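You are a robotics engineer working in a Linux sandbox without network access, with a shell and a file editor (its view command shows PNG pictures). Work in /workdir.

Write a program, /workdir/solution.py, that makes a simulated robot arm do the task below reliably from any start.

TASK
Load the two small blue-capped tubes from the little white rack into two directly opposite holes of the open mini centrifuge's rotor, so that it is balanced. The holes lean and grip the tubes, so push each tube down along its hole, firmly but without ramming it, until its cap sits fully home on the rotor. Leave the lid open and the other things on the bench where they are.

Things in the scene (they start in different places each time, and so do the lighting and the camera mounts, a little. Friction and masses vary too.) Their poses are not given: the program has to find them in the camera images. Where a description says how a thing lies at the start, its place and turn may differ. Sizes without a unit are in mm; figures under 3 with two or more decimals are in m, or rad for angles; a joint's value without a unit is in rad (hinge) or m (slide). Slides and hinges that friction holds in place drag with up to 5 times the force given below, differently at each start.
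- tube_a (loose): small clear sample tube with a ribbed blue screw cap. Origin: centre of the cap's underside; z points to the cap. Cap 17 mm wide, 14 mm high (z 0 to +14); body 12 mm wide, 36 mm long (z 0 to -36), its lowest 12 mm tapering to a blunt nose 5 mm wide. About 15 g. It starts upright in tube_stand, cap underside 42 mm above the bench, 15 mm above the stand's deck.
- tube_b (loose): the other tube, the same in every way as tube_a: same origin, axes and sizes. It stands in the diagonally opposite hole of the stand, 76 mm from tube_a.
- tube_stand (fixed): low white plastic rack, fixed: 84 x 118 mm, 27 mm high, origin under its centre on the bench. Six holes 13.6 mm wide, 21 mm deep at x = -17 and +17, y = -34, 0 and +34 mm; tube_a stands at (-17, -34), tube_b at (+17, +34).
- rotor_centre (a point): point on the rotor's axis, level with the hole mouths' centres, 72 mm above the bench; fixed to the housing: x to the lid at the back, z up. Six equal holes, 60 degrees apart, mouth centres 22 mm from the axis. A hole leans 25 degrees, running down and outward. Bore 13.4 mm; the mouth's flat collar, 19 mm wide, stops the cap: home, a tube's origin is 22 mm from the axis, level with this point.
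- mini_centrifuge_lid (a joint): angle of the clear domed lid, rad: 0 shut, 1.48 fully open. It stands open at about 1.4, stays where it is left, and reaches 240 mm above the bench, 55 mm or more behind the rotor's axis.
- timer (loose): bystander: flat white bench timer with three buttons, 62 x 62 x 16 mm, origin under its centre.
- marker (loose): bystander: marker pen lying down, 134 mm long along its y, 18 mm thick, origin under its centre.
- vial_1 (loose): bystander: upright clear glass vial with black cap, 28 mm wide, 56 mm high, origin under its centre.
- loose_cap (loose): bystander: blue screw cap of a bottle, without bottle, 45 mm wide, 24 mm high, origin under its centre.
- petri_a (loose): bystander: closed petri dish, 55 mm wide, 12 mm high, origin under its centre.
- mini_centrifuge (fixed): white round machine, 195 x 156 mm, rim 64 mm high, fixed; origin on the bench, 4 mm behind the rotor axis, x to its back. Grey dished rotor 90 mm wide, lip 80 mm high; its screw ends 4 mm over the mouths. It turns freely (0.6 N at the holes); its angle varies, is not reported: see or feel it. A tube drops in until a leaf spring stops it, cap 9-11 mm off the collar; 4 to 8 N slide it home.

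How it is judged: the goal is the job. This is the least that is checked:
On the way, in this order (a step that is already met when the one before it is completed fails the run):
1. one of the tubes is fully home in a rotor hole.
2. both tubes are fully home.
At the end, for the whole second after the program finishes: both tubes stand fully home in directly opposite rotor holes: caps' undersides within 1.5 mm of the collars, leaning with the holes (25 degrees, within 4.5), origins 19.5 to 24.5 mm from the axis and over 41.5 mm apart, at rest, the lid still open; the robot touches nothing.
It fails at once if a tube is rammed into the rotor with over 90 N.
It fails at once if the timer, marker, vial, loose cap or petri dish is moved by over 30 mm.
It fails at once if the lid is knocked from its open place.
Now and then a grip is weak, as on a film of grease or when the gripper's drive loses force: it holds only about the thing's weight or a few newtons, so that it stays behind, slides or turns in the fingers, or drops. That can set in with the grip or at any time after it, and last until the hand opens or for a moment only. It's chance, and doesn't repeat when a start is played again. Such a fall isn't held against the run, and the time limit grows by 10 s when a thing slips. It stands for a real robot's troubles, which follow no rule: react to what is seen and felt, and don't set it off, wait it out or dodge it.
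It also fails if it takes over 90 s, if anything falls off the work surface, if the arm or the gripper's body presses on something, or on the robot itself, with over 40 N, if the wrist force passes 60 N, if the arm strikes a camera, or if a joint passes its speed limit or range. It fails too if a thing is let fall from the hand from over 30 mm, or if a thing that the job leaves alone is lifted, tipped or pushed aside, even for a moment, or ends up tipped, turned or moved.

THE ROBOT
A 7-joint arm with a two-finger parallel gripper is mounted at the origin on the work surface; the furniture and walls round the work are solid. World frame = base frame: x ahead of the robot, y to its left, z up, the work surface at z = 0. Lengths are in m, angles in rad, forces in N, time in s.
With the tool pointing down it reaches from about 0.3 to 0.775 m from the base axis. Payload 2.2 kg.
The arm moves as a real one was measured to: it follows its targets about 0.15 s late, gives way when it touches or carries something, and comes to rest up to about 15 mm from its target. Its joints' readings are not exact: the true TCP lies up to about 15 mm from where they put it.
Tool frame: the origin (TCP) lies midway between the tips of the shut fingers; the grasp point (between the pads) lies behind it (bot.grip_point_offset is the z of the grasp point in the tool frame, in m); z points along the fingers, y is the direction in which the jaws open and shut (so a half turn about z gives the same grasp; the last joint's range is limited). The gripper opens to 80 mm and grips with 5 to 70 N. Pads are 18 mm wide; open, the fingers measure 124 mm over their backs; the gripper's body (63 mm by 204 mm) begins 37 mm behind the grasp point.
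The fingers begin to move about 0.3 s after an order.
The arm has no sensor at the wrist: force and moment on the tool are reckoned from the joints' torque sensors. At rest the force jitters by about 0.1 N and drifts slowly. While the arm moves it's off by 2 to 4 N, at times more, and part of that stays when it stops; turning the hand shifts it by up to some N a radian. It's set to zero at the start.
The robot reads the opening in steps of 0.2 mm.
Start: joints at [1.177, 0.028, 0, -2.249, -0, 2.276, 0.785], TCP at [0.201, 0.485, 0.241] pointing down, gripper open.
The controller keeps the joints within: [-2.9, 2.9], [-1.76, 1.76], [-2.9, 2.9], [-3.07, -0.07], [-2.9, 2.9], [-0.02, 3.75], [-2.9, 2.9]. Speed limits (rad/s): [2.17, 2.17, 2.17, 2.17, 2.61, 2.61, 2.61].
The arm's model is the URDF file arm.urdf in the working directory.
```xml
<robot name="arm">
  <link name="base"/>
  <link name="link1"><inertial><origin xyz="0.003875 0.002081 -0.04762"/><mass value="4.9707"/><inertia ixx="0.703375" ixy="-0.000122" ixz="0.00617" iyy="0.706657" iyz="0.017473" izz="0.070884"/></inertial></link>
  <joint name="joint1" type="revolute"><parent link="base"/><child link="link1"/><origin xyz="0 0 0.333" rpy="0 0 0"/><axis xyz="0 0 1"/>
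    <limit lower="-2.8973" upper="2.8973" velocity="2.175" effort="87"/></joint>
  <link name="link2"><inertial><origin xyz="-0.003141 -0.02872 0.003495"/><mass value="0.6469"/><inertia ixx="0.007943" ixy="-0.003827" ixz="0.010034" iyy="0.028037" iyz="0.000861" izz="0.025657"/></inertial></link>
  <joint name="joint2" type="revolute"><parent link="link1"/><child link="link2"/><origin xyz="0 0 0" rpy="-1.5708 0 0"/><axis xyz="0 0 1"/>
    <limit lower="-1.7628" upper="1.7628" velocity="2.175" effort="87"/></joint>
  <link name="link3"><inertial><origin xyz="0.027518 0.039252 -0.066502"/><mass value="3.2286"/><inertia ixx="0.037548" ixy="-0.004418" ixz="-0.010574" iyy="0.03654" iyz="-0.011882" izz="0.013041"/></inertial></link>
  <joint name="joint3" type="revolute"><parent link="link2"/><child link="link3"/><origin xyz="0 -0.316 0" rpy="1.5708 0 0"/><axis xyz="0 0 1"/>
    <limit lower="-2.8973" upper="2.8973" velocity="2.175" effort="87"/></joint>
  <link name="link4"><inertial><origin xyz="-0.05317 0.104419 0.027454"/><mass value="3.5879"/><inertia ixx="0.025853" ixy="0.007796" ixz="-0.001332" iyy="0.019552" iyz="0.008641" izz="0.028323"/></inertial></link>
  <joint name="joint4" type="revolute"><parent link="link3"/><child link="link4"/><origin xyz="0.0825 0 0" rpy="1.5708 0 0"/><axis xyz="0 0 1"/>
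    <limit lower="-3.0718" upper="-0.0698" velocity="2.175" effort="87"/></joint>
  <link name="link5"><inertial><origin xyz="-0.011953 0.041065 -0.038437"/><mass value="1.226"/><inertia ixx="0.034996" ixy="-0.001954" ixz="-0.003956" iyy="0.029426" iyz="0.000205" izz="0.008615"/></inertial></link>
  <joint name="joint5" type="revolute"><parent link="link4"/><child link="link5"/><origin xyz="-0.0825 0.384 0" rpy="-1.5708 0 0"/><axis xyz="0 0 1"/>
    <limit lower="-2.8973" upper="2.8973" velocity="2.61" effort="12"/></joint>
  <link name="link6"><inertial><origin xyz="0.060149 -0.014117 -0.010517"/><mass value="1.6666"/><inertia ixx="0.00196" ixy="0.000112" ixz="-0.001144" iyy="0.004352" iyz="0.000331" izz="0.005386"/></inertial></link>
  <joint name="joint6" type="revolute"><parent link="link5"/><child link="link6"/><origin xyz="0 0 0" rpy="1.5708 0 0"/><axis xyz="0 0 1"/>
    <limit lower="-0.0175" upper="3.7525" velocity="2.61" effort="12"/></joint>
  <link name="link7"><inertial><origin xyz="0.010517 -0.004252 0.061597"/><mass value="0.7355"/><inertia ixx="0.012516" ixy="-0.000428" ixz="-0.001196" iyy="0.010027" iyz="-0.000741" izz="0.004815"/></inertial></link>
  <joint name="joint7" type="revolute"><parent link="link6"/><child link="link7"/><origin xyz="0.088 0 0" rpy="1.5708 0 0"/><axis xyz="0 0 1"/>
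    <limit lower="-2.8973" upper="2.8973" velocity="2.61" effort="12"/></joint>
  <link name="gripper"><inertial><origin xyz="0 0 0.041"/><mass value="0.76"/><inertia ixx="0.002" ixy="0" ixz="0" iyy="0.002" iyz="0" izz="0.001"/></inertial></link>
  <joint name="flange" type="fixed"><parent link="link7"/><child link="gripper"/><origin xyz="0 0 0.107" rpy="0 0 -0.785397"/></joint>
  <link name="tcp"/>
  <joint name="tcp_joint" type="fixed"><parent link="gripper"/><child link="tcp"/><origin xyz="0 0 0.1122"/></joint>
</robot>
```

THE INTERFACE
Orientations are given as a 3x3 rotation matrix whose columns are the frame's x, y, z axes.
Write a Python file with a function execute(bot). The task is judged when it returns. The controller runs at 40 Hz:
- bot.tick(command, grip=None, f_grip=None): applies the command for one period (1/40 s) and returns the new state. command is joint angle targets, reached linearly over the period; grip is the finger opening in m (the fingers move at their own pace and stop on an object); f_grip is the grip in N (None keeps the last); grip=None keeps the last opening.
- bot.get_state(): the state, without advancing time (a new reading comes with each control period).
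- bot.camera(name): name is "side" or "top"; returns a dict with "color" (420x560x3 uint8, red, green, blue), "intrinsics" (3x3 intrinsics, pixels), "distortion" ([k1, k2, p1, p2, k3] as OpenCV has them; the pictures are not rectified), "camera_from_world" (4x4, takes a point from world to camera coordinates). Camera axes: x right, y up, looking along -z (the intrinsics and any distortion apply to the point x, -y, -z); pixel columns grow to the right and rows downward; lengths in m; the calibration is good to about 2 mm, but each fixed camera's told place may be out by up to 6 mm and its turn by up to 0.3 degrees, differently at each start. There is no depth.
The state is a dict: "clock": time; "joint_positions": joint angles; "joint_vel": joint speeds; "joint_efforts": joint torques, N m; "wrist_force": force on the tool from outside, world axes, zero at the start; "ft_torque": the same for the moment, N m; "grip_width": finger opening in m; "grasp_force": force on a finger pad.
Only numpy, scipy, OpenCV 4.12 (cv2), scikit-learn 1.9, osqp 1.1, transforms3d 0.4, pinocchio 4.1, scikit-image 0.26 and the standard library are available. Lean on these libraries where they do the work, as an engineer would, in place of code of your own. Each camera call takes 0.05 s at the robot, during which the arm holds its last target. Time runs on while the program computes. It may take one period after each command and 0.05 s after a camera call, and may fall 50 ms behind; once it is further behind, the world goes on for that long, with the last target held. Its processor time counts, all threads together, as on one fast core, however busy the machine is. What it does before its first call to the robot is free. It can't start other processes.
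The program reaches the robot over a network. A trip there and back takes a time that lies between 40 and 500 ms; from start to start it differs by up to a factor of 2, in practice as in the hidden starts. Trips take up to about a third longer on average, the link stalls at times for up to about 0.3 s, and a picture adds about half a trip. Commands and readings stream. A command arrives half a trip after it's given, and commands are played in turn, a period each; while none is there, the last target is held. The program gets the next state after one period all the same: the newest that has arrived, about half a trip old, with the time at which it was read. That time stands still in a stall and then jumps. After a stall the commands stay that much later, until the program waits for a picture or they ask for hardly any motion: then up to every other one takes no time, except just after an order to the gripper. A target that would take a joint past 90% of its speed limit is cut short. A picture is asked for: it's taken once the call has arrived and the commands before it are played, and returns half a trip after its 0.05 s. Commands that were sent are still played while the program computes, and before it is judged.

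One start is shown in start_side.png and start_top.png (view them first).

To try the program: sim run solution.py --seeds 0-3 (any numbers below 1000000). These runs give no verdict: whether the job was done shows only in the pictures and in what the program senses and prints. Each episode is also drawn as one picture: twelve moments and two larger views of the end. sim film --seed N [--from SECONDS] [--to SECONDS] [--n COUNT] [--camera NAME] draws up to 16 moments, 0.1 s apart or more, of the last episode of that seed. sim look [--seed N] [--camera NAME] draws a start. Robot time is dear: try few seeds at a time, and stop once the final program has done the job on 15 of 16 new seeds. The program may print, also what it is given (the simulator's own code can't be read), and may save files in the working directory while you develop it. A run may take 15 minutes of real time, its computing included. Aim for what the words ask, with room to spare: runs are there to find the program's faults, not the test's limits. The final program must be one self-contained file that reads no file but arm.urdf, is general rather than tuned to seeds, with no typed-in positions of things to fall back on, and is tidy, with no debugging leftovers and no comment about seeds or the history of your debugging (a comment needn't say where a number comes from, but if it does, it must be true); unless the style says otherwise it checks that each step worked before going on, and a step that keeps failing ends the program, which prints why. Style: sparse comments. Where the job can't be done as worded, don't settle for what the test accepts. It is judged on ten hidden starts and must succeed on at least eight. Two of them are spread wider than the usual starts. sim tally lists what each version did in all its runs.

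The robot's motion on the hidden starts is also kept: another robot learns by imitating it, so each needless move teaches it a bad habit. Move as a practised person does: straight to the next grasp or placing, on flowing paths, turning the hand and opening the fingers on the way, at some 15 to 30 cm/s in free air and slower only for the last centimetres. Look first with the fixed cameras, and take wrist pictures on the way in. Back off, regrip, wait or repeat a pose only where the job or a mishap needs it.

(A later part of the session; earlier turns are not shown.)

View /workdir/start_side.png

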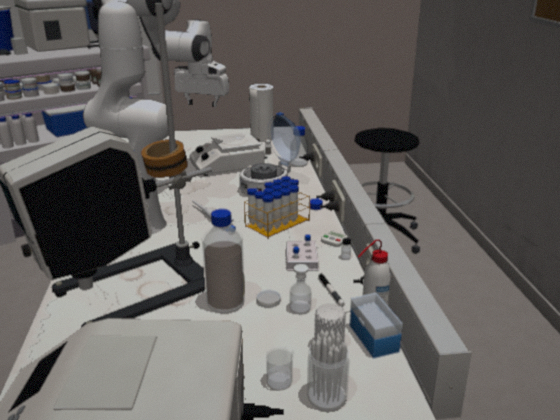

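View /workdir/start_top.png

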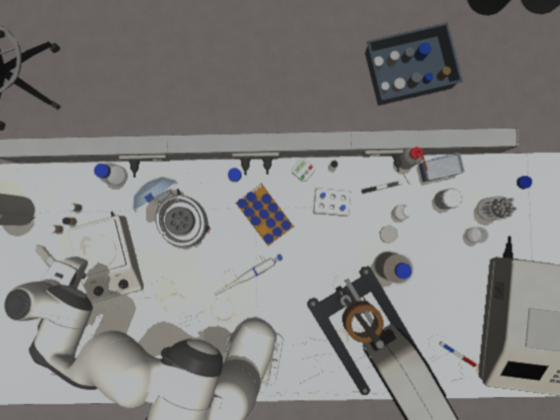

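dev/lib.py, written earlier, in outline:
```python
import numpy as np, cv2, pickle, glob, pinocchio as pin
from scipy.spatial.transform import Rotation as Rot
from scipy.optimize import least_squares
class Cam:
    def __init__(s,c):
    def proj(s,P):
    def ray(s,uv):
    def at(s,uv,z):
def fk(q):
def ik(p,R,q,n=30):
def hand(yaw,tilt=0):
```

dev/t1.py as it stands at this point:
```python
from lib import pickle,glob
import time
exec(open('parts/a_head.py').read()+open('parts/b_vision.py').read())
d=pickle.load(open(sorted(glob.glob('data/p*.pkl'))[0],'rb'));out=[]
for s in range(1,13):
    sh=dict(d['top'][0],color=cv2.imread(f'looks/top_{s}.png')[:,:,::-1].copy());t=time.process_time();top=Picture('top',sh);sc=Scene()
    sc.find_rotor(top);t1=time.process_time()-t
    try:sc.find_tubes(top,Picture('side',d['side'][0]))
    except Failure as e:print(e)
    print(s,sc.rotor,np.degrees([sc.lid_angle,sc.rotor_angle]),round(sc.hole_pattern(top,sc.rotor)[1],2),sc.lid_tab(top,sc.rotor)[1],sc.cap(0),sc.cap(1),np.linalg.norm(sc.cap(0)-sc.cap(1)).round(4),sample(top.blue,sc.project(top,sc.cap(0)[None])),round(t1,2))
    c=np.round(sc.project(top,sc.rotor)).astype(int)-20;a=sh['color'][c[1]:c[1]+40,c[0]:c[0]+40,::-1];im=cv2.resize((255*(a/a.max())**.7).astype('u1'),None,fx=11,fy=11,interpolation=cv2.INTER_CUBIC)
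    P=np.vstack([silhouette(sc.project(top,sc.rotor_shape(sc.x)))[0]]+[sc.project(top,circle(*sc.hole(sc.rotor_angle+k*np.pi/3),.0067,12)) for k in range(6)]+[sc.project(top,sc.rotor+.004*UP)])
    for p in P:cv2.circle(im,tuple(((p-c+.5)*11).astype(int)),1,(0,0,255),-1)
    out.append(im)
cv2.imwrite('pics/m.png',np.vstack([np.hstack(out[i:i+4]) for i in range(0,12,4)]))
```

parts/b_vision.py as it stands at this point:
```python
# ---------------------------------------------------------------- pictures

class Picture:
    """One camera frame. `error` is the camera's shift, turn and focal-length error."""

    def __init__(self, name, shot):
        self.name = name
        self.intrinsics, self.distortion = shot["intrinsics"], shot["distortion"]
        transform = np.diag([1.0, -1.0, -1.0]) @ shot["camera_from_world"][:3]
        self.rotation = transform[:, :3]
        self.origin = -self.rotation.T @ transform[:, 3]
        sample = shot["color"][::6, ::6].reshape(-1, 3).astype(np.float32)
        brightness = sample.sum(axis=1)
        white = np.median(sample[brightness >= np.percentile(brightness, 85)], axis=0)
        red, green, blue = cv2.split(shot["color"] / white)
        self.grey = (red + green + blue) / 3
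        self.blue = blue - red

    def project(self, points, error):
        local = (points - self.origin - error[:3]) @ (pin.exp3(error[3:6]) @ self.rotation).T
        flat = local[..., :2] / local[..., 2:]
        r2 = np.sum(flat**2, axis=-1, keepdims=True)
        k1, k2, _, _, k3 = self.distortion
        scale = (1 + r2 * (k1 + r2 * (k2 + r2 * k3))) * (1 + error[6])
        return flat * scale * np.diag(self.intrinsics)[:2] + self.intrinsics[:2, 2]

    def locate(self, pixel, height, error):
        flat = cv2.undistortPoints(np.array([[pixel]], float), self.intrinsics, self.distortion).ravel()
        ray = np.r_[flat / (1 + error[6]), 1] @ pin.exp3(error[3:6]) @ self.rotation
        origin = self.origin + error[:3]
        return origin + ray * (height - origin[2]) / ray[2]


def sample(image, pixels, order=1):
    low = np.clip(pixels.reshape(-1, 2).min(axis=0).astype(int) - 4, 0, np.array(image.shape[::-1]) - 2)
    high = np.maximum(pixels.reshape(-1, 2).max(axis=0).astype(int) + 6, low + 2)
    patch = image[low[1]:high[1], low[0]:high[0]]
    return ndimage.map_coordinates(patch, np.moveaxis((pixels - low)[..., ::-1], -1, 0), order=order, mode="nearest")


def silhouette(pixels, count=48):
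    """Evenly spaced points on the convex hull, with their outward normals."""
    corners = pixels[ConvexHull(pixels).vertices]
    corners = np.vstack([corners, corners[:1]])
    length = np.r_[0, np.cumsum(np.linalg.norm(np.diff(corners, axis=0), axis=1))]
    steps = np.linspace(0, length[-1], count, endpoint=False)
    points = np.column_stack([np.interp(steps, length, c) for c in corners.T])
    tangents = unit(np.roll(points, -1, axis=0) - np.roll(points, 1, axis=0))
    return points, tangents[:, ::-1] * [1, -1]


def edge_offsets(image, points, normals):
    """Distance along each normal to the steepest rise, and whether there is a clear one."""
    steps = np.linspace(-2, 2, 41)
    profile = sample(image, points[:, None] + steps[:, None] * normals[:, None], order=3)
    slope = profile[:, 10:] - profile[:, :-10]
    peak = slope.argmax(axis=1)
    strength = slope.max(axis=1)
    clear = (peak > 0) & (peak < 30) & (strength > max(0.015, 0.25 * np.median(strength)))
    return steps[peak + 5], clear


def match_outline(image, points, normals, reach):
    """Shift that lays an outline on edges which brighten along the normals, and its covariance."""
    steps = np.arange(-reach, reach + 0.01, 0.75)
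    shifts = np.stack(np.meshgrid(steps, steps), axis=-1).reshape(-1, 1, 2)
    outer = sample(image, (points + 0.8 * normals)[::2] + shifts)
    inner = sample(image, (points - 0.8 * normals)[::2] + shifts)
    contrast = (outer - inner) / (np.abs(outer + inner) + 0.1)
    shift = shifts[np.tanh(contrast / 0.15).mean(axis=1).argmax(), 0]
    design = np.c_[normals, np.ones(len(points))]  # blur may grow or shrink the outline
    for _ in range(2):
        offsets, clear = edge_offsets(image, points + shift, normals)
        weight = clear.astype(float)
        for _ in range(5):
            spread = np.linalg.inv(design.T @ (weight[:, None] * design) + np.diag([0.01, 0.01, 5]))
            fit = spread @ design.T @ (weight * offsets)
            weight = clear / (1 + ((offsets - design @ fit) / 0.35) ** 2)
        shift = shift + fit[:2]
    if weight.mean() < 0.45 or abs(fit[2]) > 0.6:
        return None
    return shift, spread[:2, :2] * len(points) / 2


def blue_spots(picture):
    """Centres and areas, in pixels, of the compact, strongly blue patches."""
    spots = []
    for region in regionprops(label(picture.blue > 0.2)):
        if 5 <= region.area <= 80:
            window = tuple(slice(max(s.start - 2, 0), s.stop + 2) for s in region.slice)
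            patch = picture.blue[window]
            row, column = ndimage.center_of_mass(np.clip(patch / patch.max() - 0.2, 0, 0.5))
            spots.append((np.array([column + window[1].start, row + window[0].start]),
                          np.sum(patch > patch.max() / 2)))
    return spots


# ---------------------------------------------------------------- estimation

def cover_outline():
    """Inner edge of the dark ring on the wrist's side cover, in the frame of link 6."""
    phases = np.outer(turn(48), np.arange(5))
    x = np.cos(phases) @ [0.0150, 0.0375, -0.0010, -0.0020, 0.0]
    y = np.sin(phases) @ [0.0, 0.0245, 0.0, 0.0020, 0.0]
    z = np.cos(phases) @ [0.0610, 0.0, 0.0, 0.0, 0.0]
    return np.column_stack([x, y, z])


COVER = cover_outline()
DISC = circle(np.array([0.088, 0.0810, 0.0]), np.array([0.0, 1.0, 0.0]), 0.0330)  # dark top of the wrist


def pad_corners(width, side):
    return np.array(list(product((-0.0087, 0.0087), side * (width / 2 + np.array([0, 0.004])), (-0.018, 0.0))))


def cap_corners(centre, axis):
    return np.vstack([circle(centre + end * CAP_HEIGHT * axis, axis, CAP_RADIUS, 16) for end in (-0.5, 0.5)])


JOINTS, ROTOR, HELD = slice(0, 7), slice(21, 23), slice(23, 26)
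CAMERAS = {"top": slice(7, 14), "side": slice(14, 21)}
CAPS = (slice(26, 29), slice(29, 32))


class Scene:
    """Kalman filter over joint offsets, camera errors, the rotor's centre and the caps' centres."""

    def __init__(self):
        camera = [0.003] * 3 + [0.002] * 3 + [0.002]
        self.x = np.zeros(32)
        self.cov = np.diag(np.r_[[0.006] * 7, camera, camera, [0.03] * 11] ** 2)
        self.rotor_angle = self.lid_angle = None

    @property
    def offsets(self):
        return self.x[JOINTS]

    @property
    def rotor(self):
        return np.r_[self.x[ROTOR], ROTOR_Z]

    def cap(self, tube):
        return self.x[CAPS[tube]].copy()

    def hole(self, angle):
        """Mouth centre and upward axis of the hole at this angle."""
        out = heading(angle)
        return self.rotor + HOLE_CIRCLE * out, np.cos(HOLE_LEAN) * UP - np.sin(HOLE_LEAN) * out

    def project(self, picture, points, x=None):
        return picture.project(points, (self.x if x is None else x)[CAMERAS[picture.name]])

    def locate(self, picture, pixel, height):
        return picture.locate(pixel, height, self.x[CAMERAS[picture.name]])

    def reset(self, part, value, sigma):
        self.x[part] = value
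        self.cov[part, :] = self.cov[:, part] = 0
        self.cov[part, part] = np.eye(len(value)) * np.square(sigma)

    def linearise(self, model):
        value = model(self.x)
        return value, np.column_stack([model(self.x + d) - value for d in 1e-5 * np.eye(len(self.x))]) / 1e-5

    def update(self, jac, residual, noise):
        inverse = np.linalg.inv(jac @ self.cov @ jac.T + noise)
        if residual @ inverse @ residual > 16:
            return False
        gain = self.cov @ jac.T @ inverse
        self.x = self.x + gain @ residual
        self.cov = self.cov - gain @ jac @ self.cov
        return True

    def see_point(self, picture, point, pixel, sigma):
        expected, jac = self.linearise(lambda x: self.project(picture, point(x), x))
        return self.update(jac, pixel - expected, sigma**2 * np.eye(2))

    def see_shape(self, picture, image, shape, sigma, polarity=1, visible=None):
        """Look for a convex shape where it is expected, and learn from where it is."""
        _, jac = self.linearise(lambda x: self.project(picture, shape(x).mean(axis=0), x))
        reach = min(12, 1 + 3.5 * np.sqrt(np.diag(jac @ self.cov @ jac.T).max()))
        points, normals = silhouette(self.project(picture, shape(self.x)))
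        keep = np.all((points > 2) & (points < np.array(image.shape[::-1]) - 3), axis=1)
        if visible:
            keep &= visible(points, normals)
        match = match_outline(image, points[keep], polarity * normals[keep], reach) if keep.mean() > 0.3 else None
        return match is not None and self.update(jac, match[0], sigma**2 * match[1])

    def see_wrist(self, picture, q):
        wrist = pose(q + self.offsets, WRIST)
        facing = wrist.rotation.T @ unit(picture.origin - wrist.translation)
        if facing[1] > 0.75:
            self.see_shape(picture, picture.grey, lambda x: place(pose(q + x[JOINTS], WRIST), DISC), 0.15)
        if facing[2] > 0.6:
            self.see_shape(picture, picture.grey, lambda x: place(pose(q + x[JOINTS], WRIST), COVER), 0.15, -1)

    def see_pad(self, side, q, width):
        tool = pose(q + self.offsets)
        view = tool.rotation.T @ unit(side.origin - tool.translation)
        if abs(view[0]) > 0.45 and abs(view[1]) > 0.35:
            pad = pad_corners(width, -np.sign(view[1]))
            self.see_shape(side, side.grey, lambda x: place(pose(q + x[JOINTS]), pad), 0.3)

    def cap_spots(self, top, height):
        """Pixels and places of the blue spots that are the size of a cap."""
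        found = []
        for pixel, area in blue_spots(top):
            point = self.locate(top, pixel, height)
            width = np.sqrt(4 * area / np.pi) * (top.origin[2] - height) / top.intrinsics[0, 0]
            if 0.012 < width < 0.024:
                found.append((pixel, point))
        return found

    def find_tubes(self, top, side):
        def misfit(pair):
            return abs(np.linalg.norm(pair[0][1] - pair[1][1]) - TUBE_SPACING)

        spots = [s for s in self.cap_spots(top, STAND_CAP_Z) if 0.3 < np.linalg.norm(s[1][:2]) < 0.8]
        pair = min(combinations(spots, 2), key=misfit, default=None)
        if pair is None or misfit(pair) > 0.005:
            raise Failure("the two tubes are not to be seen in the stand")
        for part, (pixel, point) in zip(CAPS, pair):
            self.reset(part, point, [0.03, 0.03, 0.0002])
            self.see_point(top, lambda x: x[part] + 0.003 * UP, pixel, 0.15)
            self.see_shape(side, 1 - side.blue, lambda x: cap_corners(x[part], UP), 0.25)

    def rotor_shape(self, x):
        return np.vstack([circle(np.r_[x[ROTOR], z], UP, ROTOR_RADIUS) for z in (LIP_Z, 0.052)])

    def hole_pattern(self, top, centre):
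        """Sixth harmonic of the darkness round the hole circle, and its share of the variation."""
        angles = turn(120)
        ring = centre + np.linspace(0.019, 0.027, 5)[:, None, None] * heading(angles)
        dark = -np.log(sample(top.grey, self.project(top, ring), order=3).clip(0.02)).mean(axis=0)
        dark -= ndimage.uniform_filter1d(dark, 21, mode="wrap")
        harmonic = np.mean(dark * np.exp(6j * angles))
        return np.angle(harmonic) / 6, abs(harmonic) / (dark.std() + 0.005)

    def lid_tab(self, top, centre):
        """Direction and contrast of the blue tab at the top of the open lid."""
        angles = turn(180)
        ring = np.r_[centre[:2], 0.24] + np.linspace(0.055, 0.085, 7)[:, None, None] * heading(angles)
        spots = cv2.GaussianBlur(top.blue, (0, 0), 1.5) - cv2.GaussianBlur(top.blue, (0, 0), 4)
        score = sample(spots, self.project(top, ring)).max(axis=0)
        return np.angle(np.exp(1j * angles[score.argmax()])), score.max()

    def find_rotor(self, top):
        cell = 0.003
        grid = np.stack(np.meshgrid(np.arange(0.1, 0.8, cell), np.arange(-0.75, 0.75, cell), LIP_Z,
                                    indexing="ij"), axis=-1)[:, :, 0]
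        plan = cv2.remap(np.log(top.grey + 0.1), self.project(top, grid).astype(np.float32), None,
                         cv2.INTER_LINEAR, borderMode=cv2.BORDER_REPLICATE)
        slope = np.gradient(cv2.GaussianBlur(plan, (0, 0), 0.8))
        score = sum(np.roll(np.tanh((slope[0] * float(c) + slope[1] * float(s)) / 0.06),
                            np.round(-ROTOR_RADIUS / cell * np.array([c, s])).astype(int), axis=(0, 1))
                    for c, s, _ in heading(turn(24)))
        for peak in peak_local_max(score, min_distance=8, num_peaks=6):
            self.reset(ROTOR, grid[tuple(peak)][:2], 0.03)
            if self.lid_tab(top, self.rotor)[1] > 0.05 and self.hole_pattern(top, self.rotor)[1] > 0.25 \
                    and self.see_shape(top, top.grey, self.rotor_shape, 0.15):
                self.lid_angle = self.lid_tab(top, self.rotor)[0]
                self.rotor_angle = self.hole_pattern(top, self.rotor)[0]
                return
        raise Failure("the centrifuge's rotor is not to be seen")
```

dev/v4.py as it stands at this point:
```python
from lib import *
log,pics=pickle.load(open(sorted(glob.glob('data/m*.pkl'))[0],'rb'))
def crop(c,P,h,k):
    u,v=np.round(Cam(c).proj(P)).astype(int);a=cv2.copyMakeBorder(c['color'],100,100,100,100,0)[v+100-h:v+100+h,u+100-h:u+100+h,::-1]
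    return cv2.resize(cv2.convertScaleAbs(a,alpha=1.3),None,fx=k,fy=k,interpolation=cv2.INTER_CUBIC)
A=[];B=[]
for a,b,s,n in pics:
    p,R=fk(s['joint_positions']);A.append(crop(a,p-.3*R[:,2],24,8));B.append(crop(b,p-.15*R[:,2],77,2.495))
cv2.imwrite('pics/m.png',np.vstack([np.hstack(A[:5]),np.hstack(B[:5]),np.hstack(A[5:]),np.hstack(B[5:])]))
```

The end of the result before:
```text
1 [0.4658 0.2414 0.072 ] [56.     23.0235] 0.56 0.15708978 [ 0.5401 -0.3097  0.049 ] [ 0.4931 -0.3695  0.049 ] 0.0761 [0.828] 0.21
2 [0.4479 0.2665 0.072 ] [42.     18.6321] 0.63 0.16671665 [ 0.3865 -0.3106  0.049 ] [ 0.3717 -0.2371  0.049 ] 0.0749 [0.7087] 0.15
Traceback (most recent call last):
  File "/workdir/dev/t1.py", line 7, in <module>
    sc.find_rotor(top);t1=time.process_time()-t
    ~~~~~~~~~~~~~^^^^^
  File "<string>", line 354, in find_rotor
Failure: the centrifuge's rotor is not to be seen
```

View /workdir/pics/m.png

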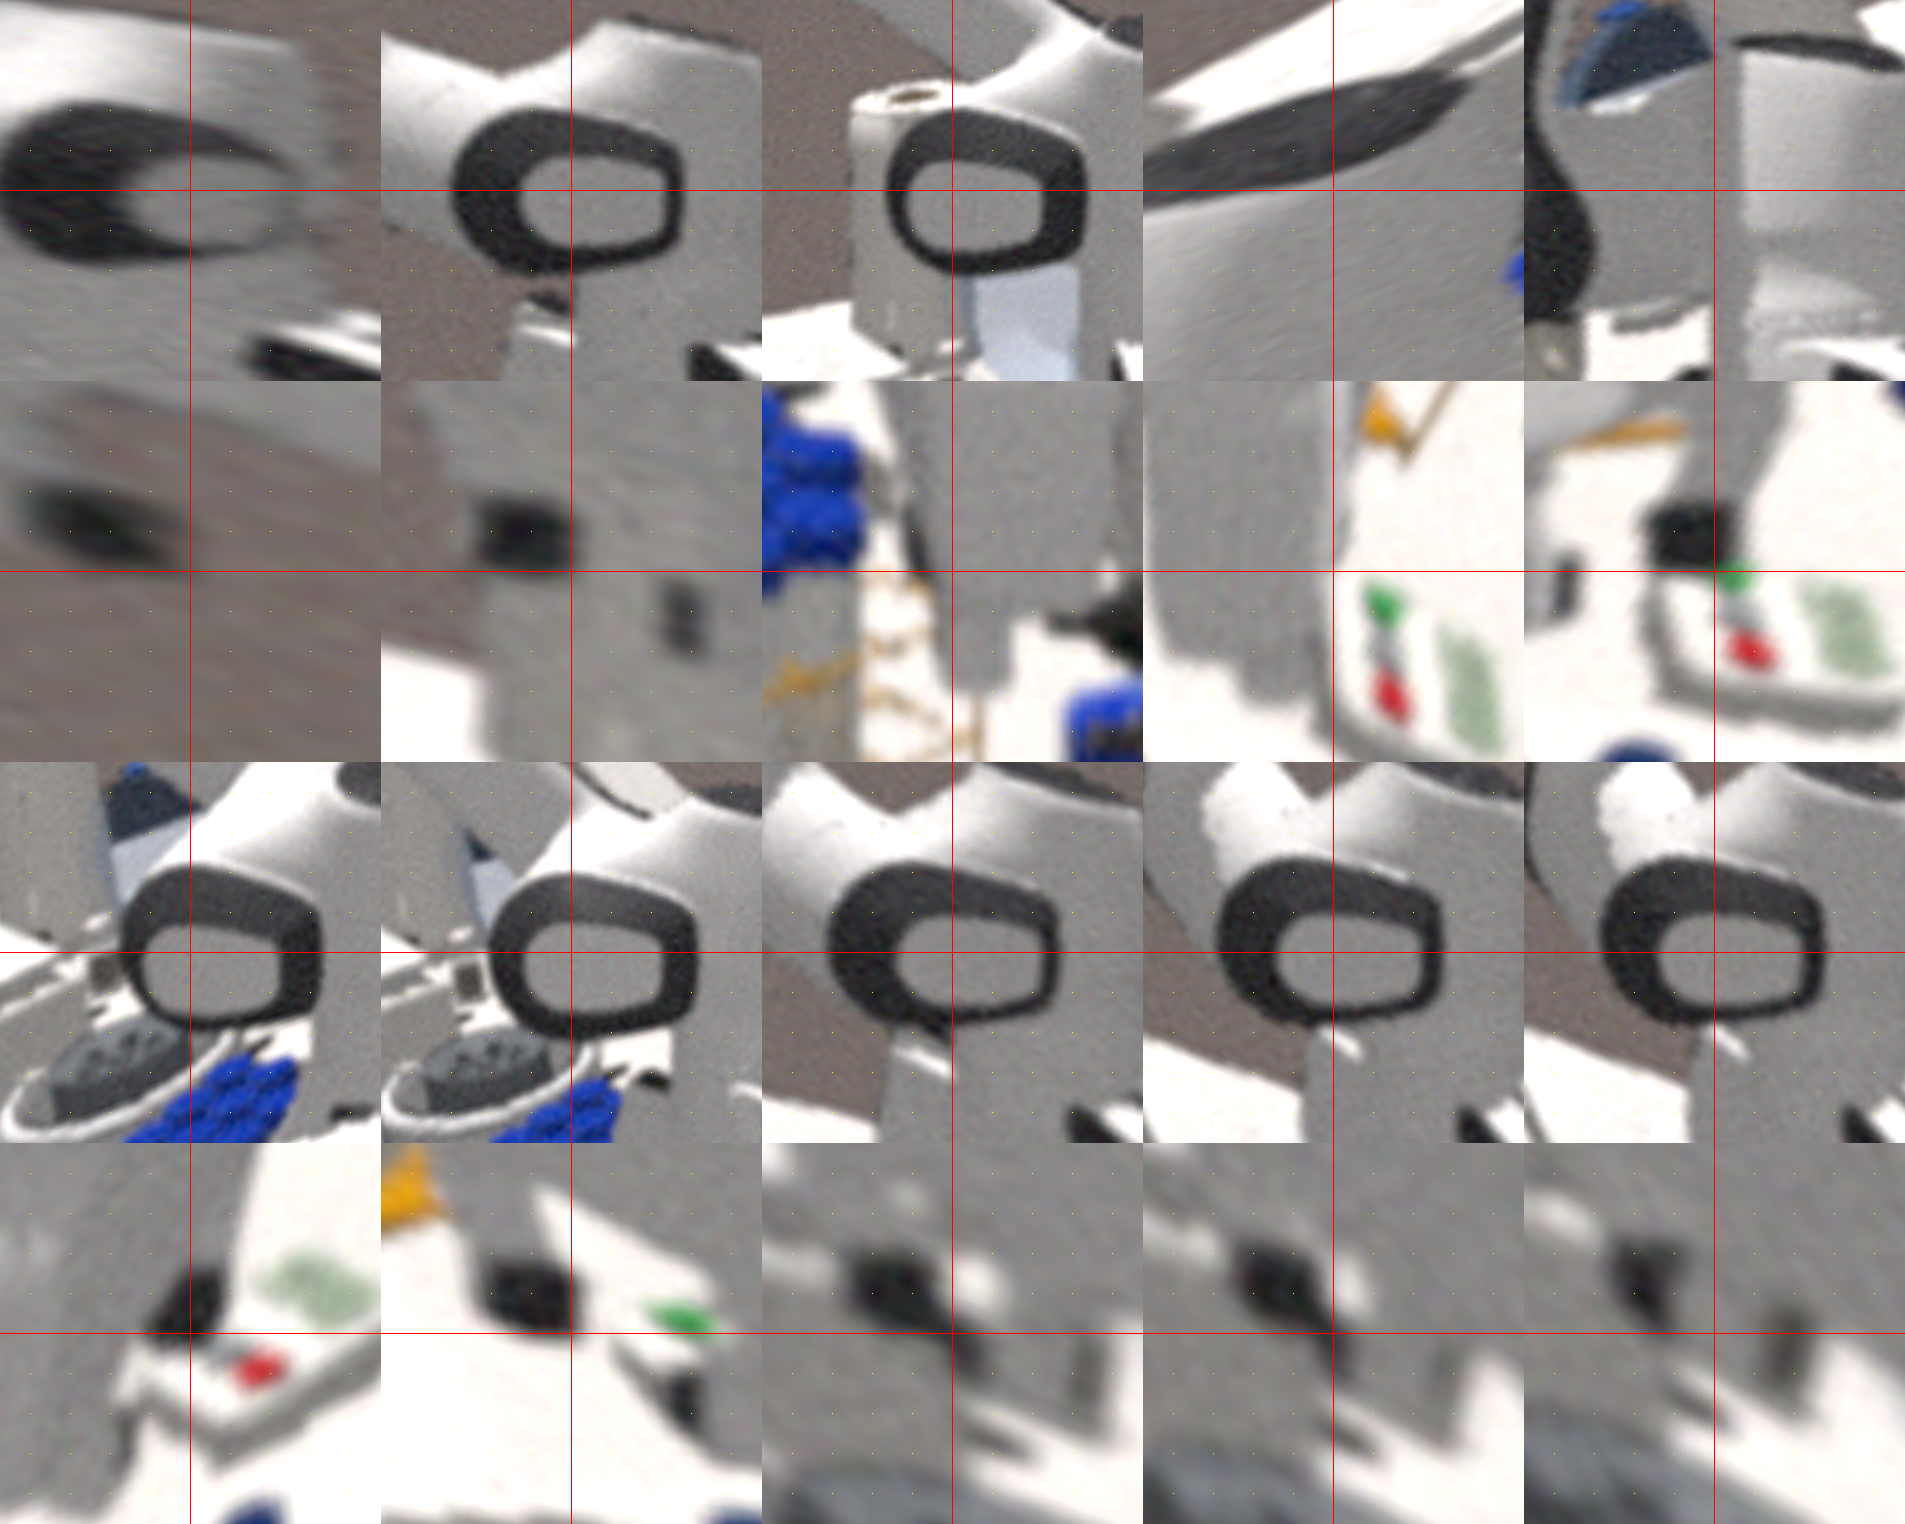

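```bash
cd /workdir; python3 - <<'E'
s=open('parts/b_vision.py').read()
a=s.index("        for peak in peak_local_max");b=s.index('raise Failure("the centrifuge')
s=s[:a]+'''        for peak in peak_local_max(score, min_distance=8, num_peaks=6):
            rough = grid[tuple(peak)]
            match = match_outline(top.grey, *silhouette(self.project(top, rotor_corners(rough[:2]))), 3)
            if match is None:
                continue
            centre = self.locate(top, self.project(top, rough) + match[0], LIP_Z)[:2]
            self.reset(ROTOR, centre, 0.03)
            self.lid_angle, tab_contrast = self.lid_tab(top)
            self.rotor_angle, hole_share = self.hole_pattern(top)
            if tab_contrast > 0.05 and hole_share > 0.3:
                self.see_point(top, lambda x: np.r_[x[ROTOR], LIP_Z], self.project(top, rough) + match[0], 0.15)
                return
        '''+s[b:]
s=s.replace('''    def rotor_shape(self, x):
        return np.vstack([circle(np.r_[x[ROTOR], z], UP, ROTOR_RADIUS) for z in (LIP_Z, 0.052)])

''','').replace('''JOINTS, ROTOR, HELD =''','''def rotor_corners(centre):
    return np.vstack([circle(np.r_[centre, z], UP, ROTOR_RADIUS) for z in (LIP_Z, 0.052)])


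JOINTS, ROTOR, HELD =''').replace("def hole_pattern(self, top, centre)","def hole_pattern(self, top)").replace("ring = centre +","ring = self.rotor +").replace("def lid_tab(self, top, centre)","def lid_tab(self, top)").replace("np.r_[centre[:2], 0.24]","np.r_[self.x[ROTOR], 0.24]")
open('parts/b_vision.py','w').write(s)
E
sed -i 's/(top,sc.rotor)\[1\]/(top)[1]/g; s/sc.rotor_shape(sc.x)/rotor_corners(sc.x[ROTOR])/' dev/t1.py; python3 dev/t1.py
```

View /workdir/pics/m.png

```text
1 [0.4658 0.2414 0.072 ] [56.    23.022] 0.56 0.1571062 [ 0.5401 -0.3097  0.049 ] [ 0.4931 -0.3695  0.049 ] 0.0761 [0.828] 0.18
2 [0.4479 0.2665 0.072 ] [42.     18.6375] 0.63 0.16674386 [ 0.3865 -0.3105  0.049 ] [ 0.3717 -0.237   0.049 ] 0.0749 [0.7087] 0.16
3 [0.4126 0.1617 0.072 ] [48.     19.7493] 0.45 0.18167488 [ 0.556  -0.2991  0.049 ] [ 0.5214 -0.3661  0.049 ] 0.0754 [0.7309] 0.12
4 [0.3801 0.2124 0.072 ] [ 38.     -12.2866] 0.45 0.22051644 [ 0.3942 -0.3384  0.049 ] [ 0.3762 -0.2644  0.049 ] 0.0761 [0.807] 0.12
5 [0.3992 0.269  0.072 ] [40.     -4.2896] 0.53 0.22552371 [ 0.4644 -0.3502  0.049 ] [ 0.4368 -0.2809  0.049 ] 0.0745 [0.7726] 0.13
6 [0.4461 0.1936 0.072 ] [40.     23.1445] 0.55 0.18204466 [ 0.4295 -0.1936  0.049 ] [ 0.3863 -0.2553  0.049 ] 0.0754 [0.6766] 0.12
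7 [0.4262 0.3024 0.072 ] [56.     -1.2515] 0.43 0.18375377 [ 0.385  -0.1873  0.049 ] [ 0.3636 -0.2604  0.049 ] 0.0762 [0.816] 0.14
8 [0.4209 0.1793 0.072 ] [48.      9.3225] 0.55 0.21414168 [ 0.452  -0.1911  0.049 ] [ 0.4432 -0.2663  0.049 ] 0.0757 [0.681] 0.13
9 [0.4417 0.2014 0.072 ] [48.     12.9728] 0.58 0.18560202 [ 0.5418 -0.3463  0.049 ] [ 0.5128 -0.4156  0.049 ] 0.0752 [0.7019] 0.13
10 [0.4362 0.1965 0.072 ] [36.     24.8458] 0.51 0.13386878 [ 0.4017 -0.2822  0.049 ] [ 0.3804 -0.211   0.049 ] 0.0743 [0.7282] 0.13
Traceback (most recent call last):
  File "/workdir/dev/t1.py", line 7, in <module>
    sc.find_rotor(top);t1=time.process_time()-t
    ~~~~~~~~~~~~~^^^^^
  File "<string>", line 360, in find_rotor
Failure: the centrifuge's rotor is not to be seen
```

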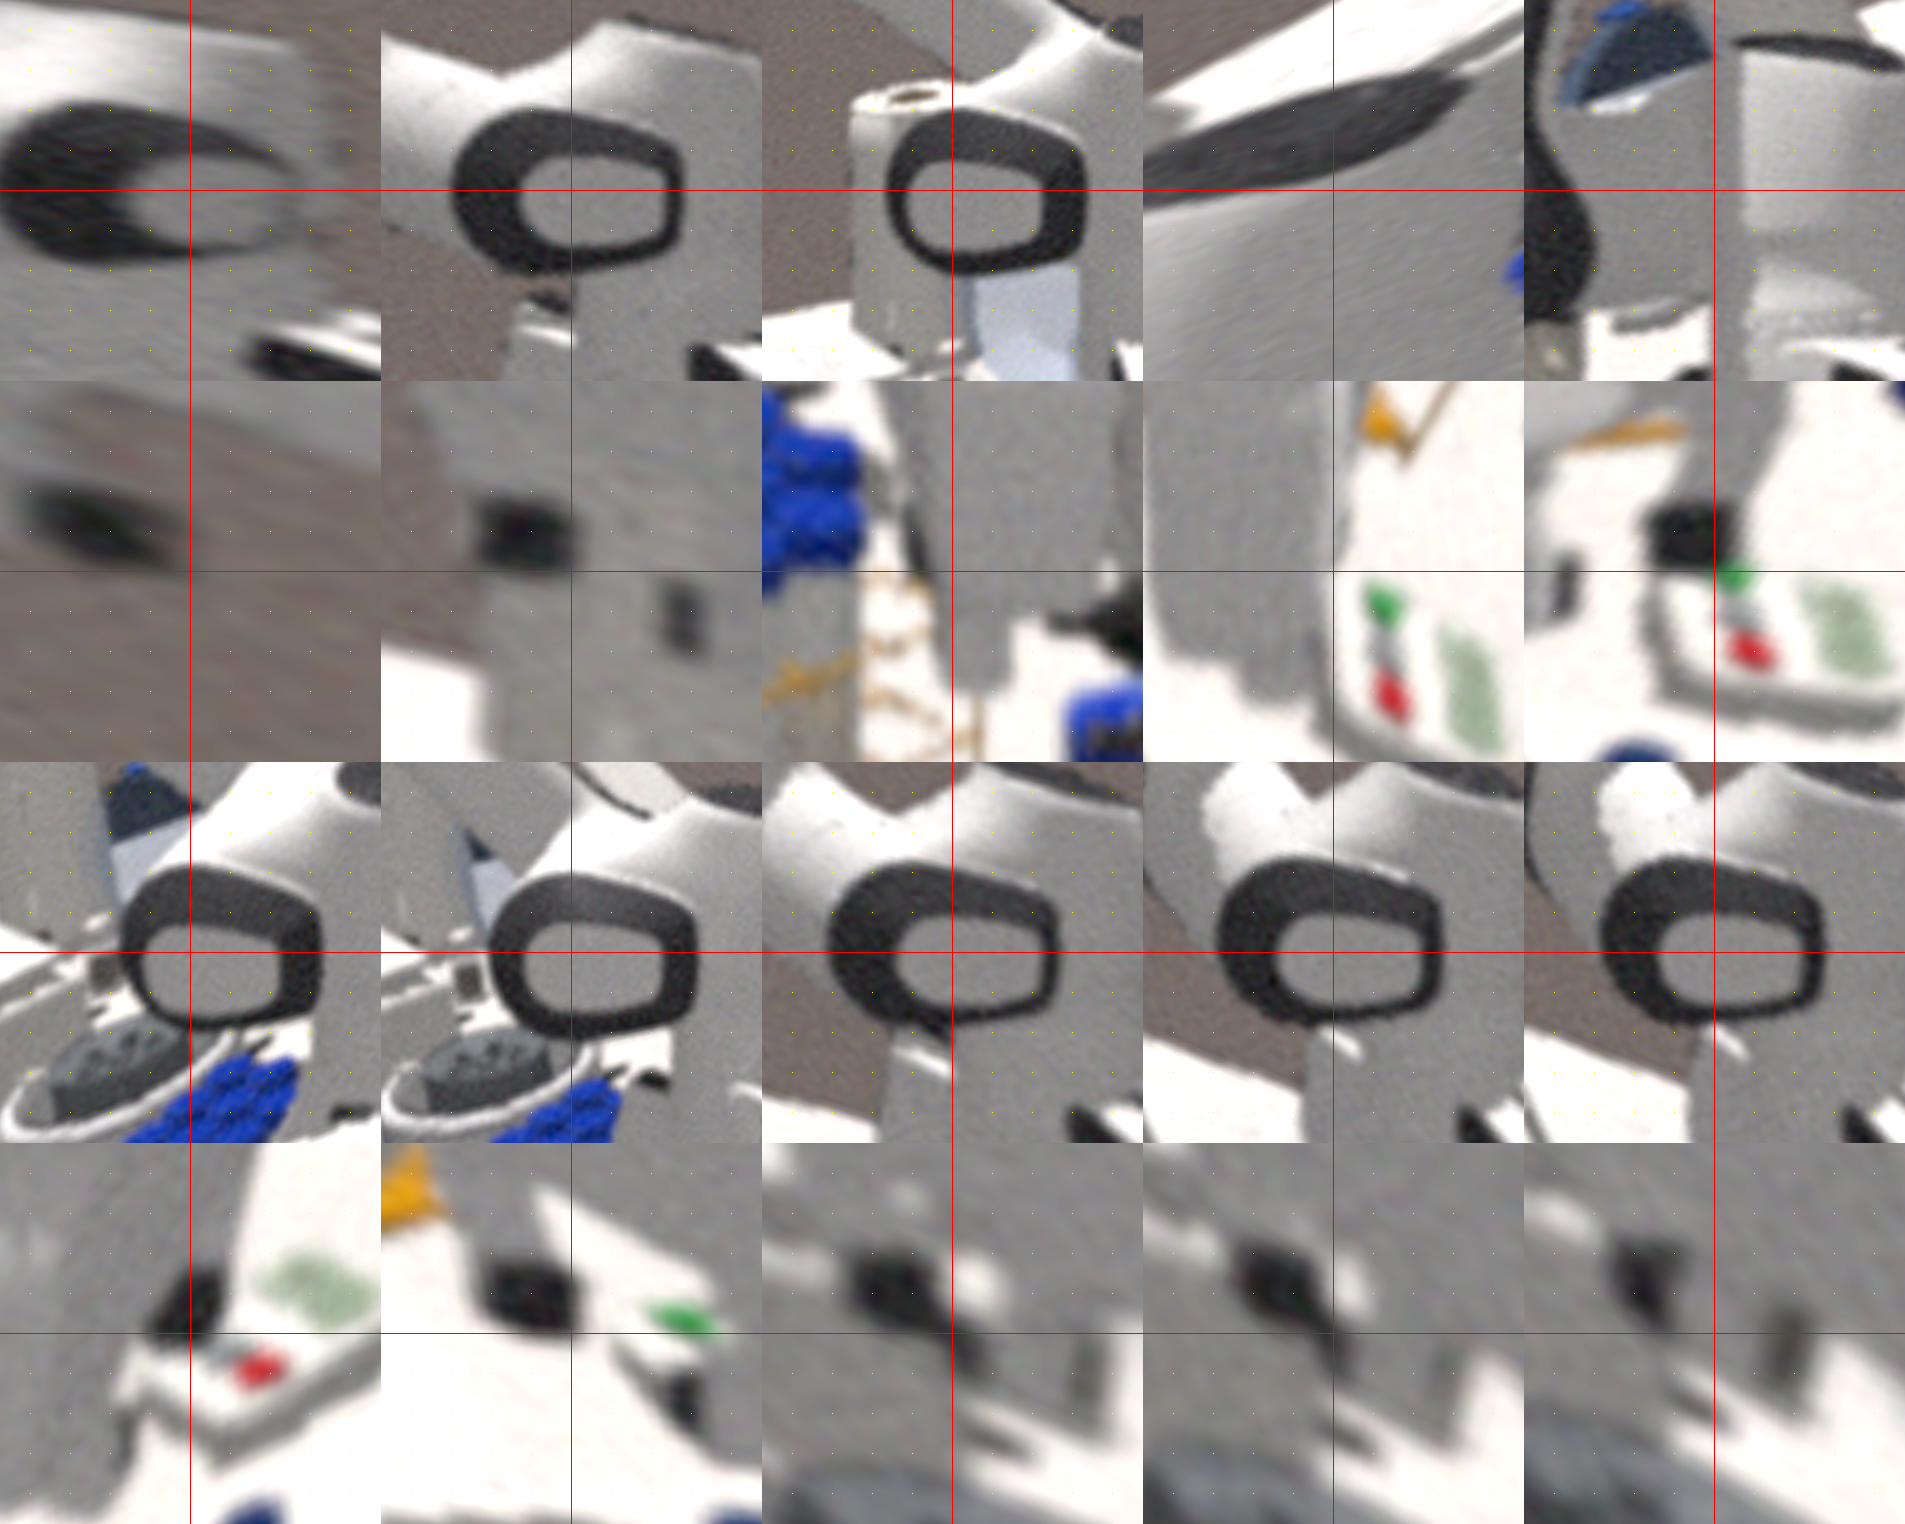

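```bash
cd /workdir; sed -i 's/tab_contrast > 0.05 and hole_share > 0.3/tab_contrast > 0.04 and hole_share > 0.15/' parts/b_vision.py; rm pics/m.png; python3 dev/t1.py 2>&1 | tail -4 ; cat > dev/t2.py <<'E'
from lib import pickle,glob
src=open('parts/a_head.py').read()+open('parts/b_vision.py').read()
src=src.replace("    if weight.mean() <","    print('  w',weight.mean(),fit,shift)\n    if weight.mean() <").replace("            if tab_contrast >","            print(rough,tab_contrast,hole_share,score[tuple(peak)])\n            if tab_contrast > 9+")
exec(src)
d=pickle.load(open(sorted(glob.glob('data/p*.pkl'))[0],'rb'))
for s in (2,10,11):
    sh=dict(d['top'][0],color=cv2.imread(f'looks/top_{s}.png')[:,:,::-1].copy());top=Picture('top',sh);sc=Scene()
    try:sc.find_rotor(top)
    except Failure:print()
E
python3 dev/t2.py
```

```text
9 [0.4417 0.2014 0.072 ] [48.     12.9728] 0.58 0.18560202 [ 0.5418 -0.3463  0.049 ] [ 0.5128 -0.4156  0.049 ] 0.0752 [0.7019] 0.12
10 [0.4362 0.1965 0.072 ] [36.     24.8458] 0.51 0.13386878 [ 0.4017 -0.2822  0.049 ] [ 0.3804 -0.211   0.049 ] 0.0743 [0.7282] 0.12
11 [0.3787 0.1947 0.072 ] [38.     -0.6594] 0.25 0.15878646 [ 0.4208 -0.2141  0.049 ] [ 0.3735 -0.2741  0.049 ] 0.0763 [0.8711] 0.12
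12 [0.4482 0.3133 0.072 ] [36.     -3.4208] 0.42 0.20050323 [ 0.4081 -0.2802  0.049 ] [ 0.3959 -0.2061  0.049 ] 0.0751 [0.7462] 0.13
  w 0.18385806048485107 [-0.0969  0.1688 -0.0309] [-3.3273  1.4956]
  w 0.8200444092677822 [ 0.0039  0.0013 -0.2109] [-0.8091  0.0371]
[0.448 0.264 0.08 ] 0.16674304 0.6278839654511754 17.441774
  w 0.2956514003411637 [-0.0038 -0.0203 -0.0821] [-0.9316 -0.0209]
  w 0.2389835353664883 [ 0.0015 -0.0472  0.0408] [0.6038 0.1118]
  w 0.4145686441986591 [-0.0181  0.02   -0.127 ] [ 0.7168 -0.1908]
  w 0.1859125936685085 [ 0.0192 -0.0238 -0.0102] [-0.014  3.253]

  w 0.9245652139206099 [ 0.0108 -0.0087 -0.2634] [-0.4987 -0.0725]
[0.436 0.195 0.08 ] 0.13386825 0.5068842303840541 23.899519
  w 0.46270866501460683 [ 0.0119 -0.0163 -0.0239] [ 1.4053 -0.2965]
[ 0.268 -0.399  0.08 ] 0.009840531 0.23120114703245656 17.915632
  w 0.2933432911274557 [-0.1028  0.1139 -0.0516] [ 1.897  -1.1958]
  w 0.40156345658038023 [-0.0527  0.0581 -0.0503] [1.9991 1.3857]
  w 0.22998048555865744 [ 0.3323 -0.5098 -0.18  ] [ 3.9701 -2.9885]
  w 0.25017639522703167 [ 0.1138  0.0156 -0.0473] [-0.5546 -0.0485]

  w 0.905839164226883 [-0.0181  0.0054 -0.0438] [-0.8695  0.0983]
[0.379 0.192 0.08 ] 0.15878506 0.24600117402838514 23.91659
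  w 0.4370719098469493 [-0.0376  0.0195 -0.0055] [ 0.3806 -0.592 ]
  w 0.15465052330774487 [-0.0291 -0.0583 -0.1025] [-2.9437 -2.5464]
  w 0.26986618985234867 [-0.199   0.0554 -0.1962] [-1.801  -0.6838]
  w 0.2876306962259423 [-0.3118  0.1047 -0.0995] [ 0.5689 -0.4472]
  w 0.18541301553105446 [ 0.3333 -0.15   -0.0609] [-0.247  -1.0059]
```

View /workdir/pics/m.png

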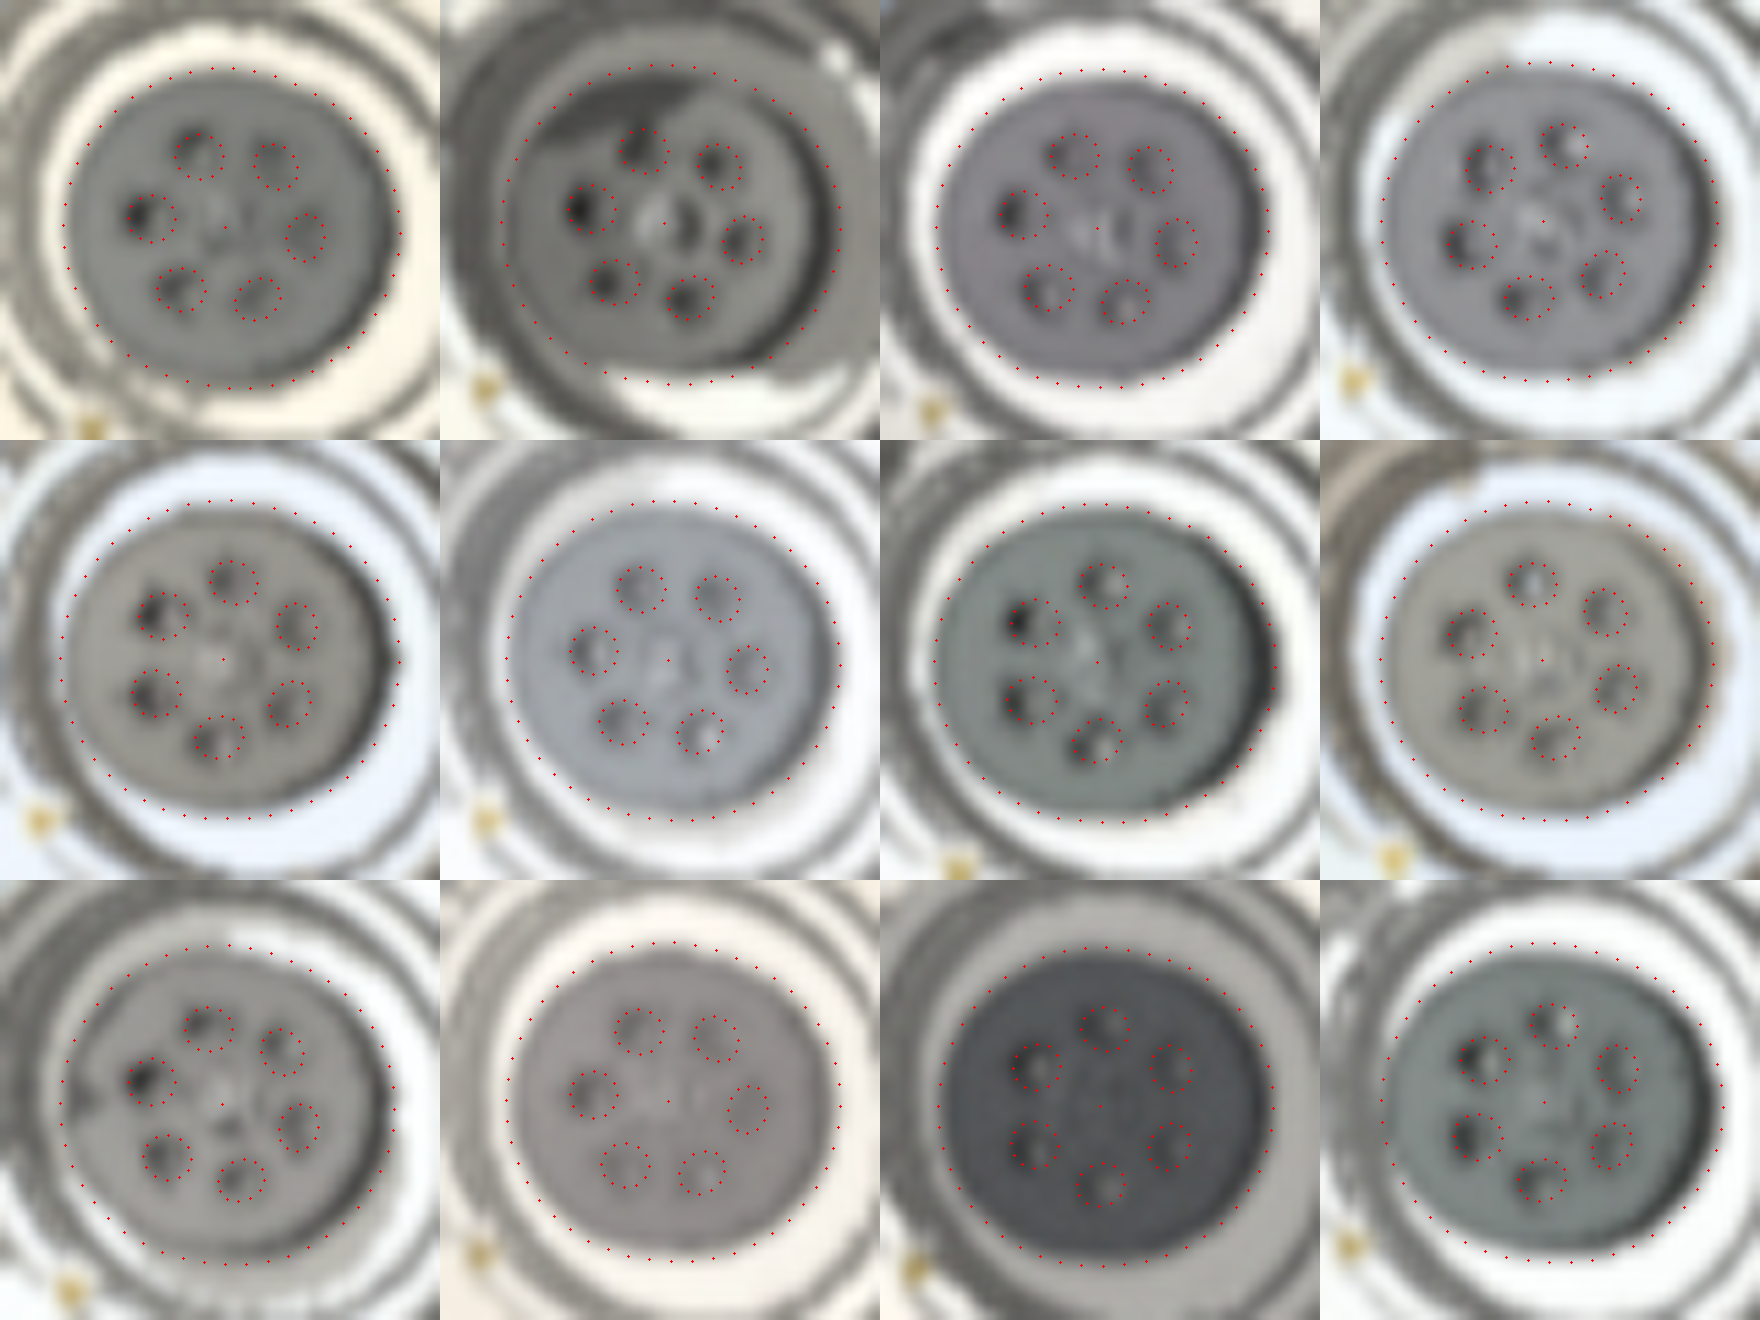

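```bash
cd /workdir; cat > dev/learn.py <<'E'
from lib import pickle,glob,least_squares
import sys,os
src=open('parts/a_head.py').read()+open('parts/b_vision.py').read();exec(src)
eps=[]
for f in sorted(glob.glob('data/m*.pkl')):
    eps.append([(Picture(n,c),s['joint_positions'],s['grip_width']) for a,b,s,_ in pickle.load(open(f,'rb'))[1] for n,c in (('top',a),('side',b))])
seen=set()
for f in sorted(glob.glob('data/r*.pkl'))[::-1]:
    P=pickle.load(open(f,'rb'))['pics'];k=P[0][1]['camera_from_world'].tobytes()
    if k in seen:continue
    seen.add(k);eps.append([(Picture(n,c),s['joint_positions'],s['grip_width']) for n,c,s,_ in P if abs(s['joint_vel']).max()<.012])
ph=np.outer(turn(48),np.arange(5));Cc,Ss=np.cos(ph),np.sin(ph)
g0=np.r_[np.linalg.lstsq(Cc,COVER[:,0])[0],np.linalg.lstsq(Ss,COVER[:,1])[0],np.linalg.lstsq(Cc,COVER[:,2])[0],DISC.mean(0),np.linalg.norm(DISC[0]-DISC.mean(0)),.0087,.004,-.018,0,.045,.052,0]
gs=np.r_[[.004]*5,.0003,[.004]*4,.005,.002,.002,.001,.001,.0005,.005,.0005,.003,.001,.003,.001,.0005,.001,.01,.001]
def shape(k,g,x,q,w):
    if k=='cover':return place(pose(q+x[:7],WRIST),np.c_[Cc@g[:5],Ss@g[5:10]+g[5],Cc@g[10:15]])
    if k=='disc':return place(pose(q+x[:7],WRIST),circle(g[15:18],np.array([0,1.,0]),g[18]))
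    if k in(-1,1):return place(pose(q+x[:7]),np.array(list(product((-g[19],g[19]),k*(w/2+np.array([0,g[20]])),g[21:23]))))
    if k=='rotor':return np.vstack([circle(np.r_[x[ROTOR],z],UP,g[23]) for z in (.08,g[24])])
    c=x[CAPS[int(k[3])]];return c+(cap_corners(c,UP)-c)*(1+g[25]/.008)
g=g0.copy();X=[];items=[];X0=[]
for ep in eps:
    sc=Scene();sc.find_rotor(ep[0][0]);sc.find_tubes(ep[0][0],ep[1][0]);it=[(0,'rotor'),(1,'cap0'),(1,'cap1'),(0,'cap0'),(0,'cap1')]
    for i,(p,q,w) in enumerate(ep):
        sc.see_wrist(p,q)
        W=pose(q,WRIST);f=W.rotation.T@unit(p.origin-W.translation);T=pose(q);v=T.rotation.T@unit(p.origin-T.translation)
        if f[1]>.7:it.append((i,'disc'))
        if f[2]>.6:it.append((i,'cover'))
        if p.name=='side' and abs(v[0])>.45 and abs(v[1])>.3 and w>.03:it.append((i,-int(np.sign(v[1]))))
    X.append(sc.x.copy());items.append(it);X0.append(np.r_[np.zeros(21),sc.x[21:]])
sig=np.sqrt(np.diag(Scene().cov));sig[[28,31]]=.0002
for rnd in range(4):
    H=np.diag(1/gs**2);b=(g0-g)/gs**2;back=[]
    for e,ep in enumerate(eps):
        x=X[e];obs=[];msg=[]
        for i,k in items[e]:
            p,q,w=ep[i];im=1-p.blue if str(k)[:3]=='cap' else p.grey
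            pts,n=silhouette(p.project(shape(k,g,x,q,w),x[CAMERAS[p.name]]));pol=-1 if k=='cover' else 1
            m=match_outline(im,pts,pol*n,4.5 if rnd==0 else 1.5)
            if m is None:msg.append(f'{p.name[0]}{i}:{k} none');continue
            o,c=edge_offsets(im,pts+m[0],pol*n);c&=abs(o)<(1.2 if rnd==0 else .7)
            obs.append((i,k,n[c],(((pts+m[0])*n).sum(1)+pol*o)[c]));msg.append(f'{p.name[0]}{i}:{k} {m[0][0]:.2f},{m[0][1]:.2f} ({o[c].std():.2f})')
        def res(z):
            xx,gg=z[:32],z[32:]
            return np.concatenate([((ep[i][0].project(shape(k,gg,xx,*ep[i][1:]),xx[CAMERAS[ep[i][0].name]])@n.T).max(0)-d)/(.5 if k in('disc','cover','rotor') else 1.) for i,k,n,d in obs]+[(xx-X0[e])/sig])
        z=np.r_[x,g];r=res(z);J=np.array([(res(z+d)-r)/1e-5 for d in np.eye(len(z))*1e-5]).T
        A=np.linalg.inv(J[:,:32].T@J[:,:32]);B=J[:,:32].T@J[:,32:];H+=J[:,32:].T@J[:,32:]-B.T@A@B;b+=-J[:,32:].T@r+B.T@A@J[:,:32].T@r;back.append((A,B,J[:,:32].T@r))
        if rnd==3:print(e,' | '.join(msg));print((x[:21]*1e3).round(1))
    dg=np.linalg.solve(H,b);g+=dg
    for e,(A,B,u) in enumerate(back):X[e]=X[e]-A@(u+B@dg)
print(g[:5],g[5:10],g[10:15],g[15:19],g[19:23],g[23:],np.sqrt(np.diag(np.linalg.inv(H)))*1e3,sep='\n')
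print('rms',np.sqrt((np.array(X)[:,:21]**2).mean(0))*1e3)
E
OMP_NUM_THREADS=1 python3 dev/learn.py
```

```text
Traceback (most recent call last):
  File "/workdir/dev/learn.py", line 23, in <module>
    sc=Scene();sc.find_rotor(ep[0][0]);sc.find_tubes(ep[0][0],ep[1][0]);it=[(0,'rotor'),(1,'cap0'),(1,'cap1'),(0,'cap0'),(0,'cap1')]
               ~~~~~~~~~~~~~^^^^^^^^^^
  File "<string>", line 360, in find_rotor
Failure: the centrifuge's rotor is not to be seen
```

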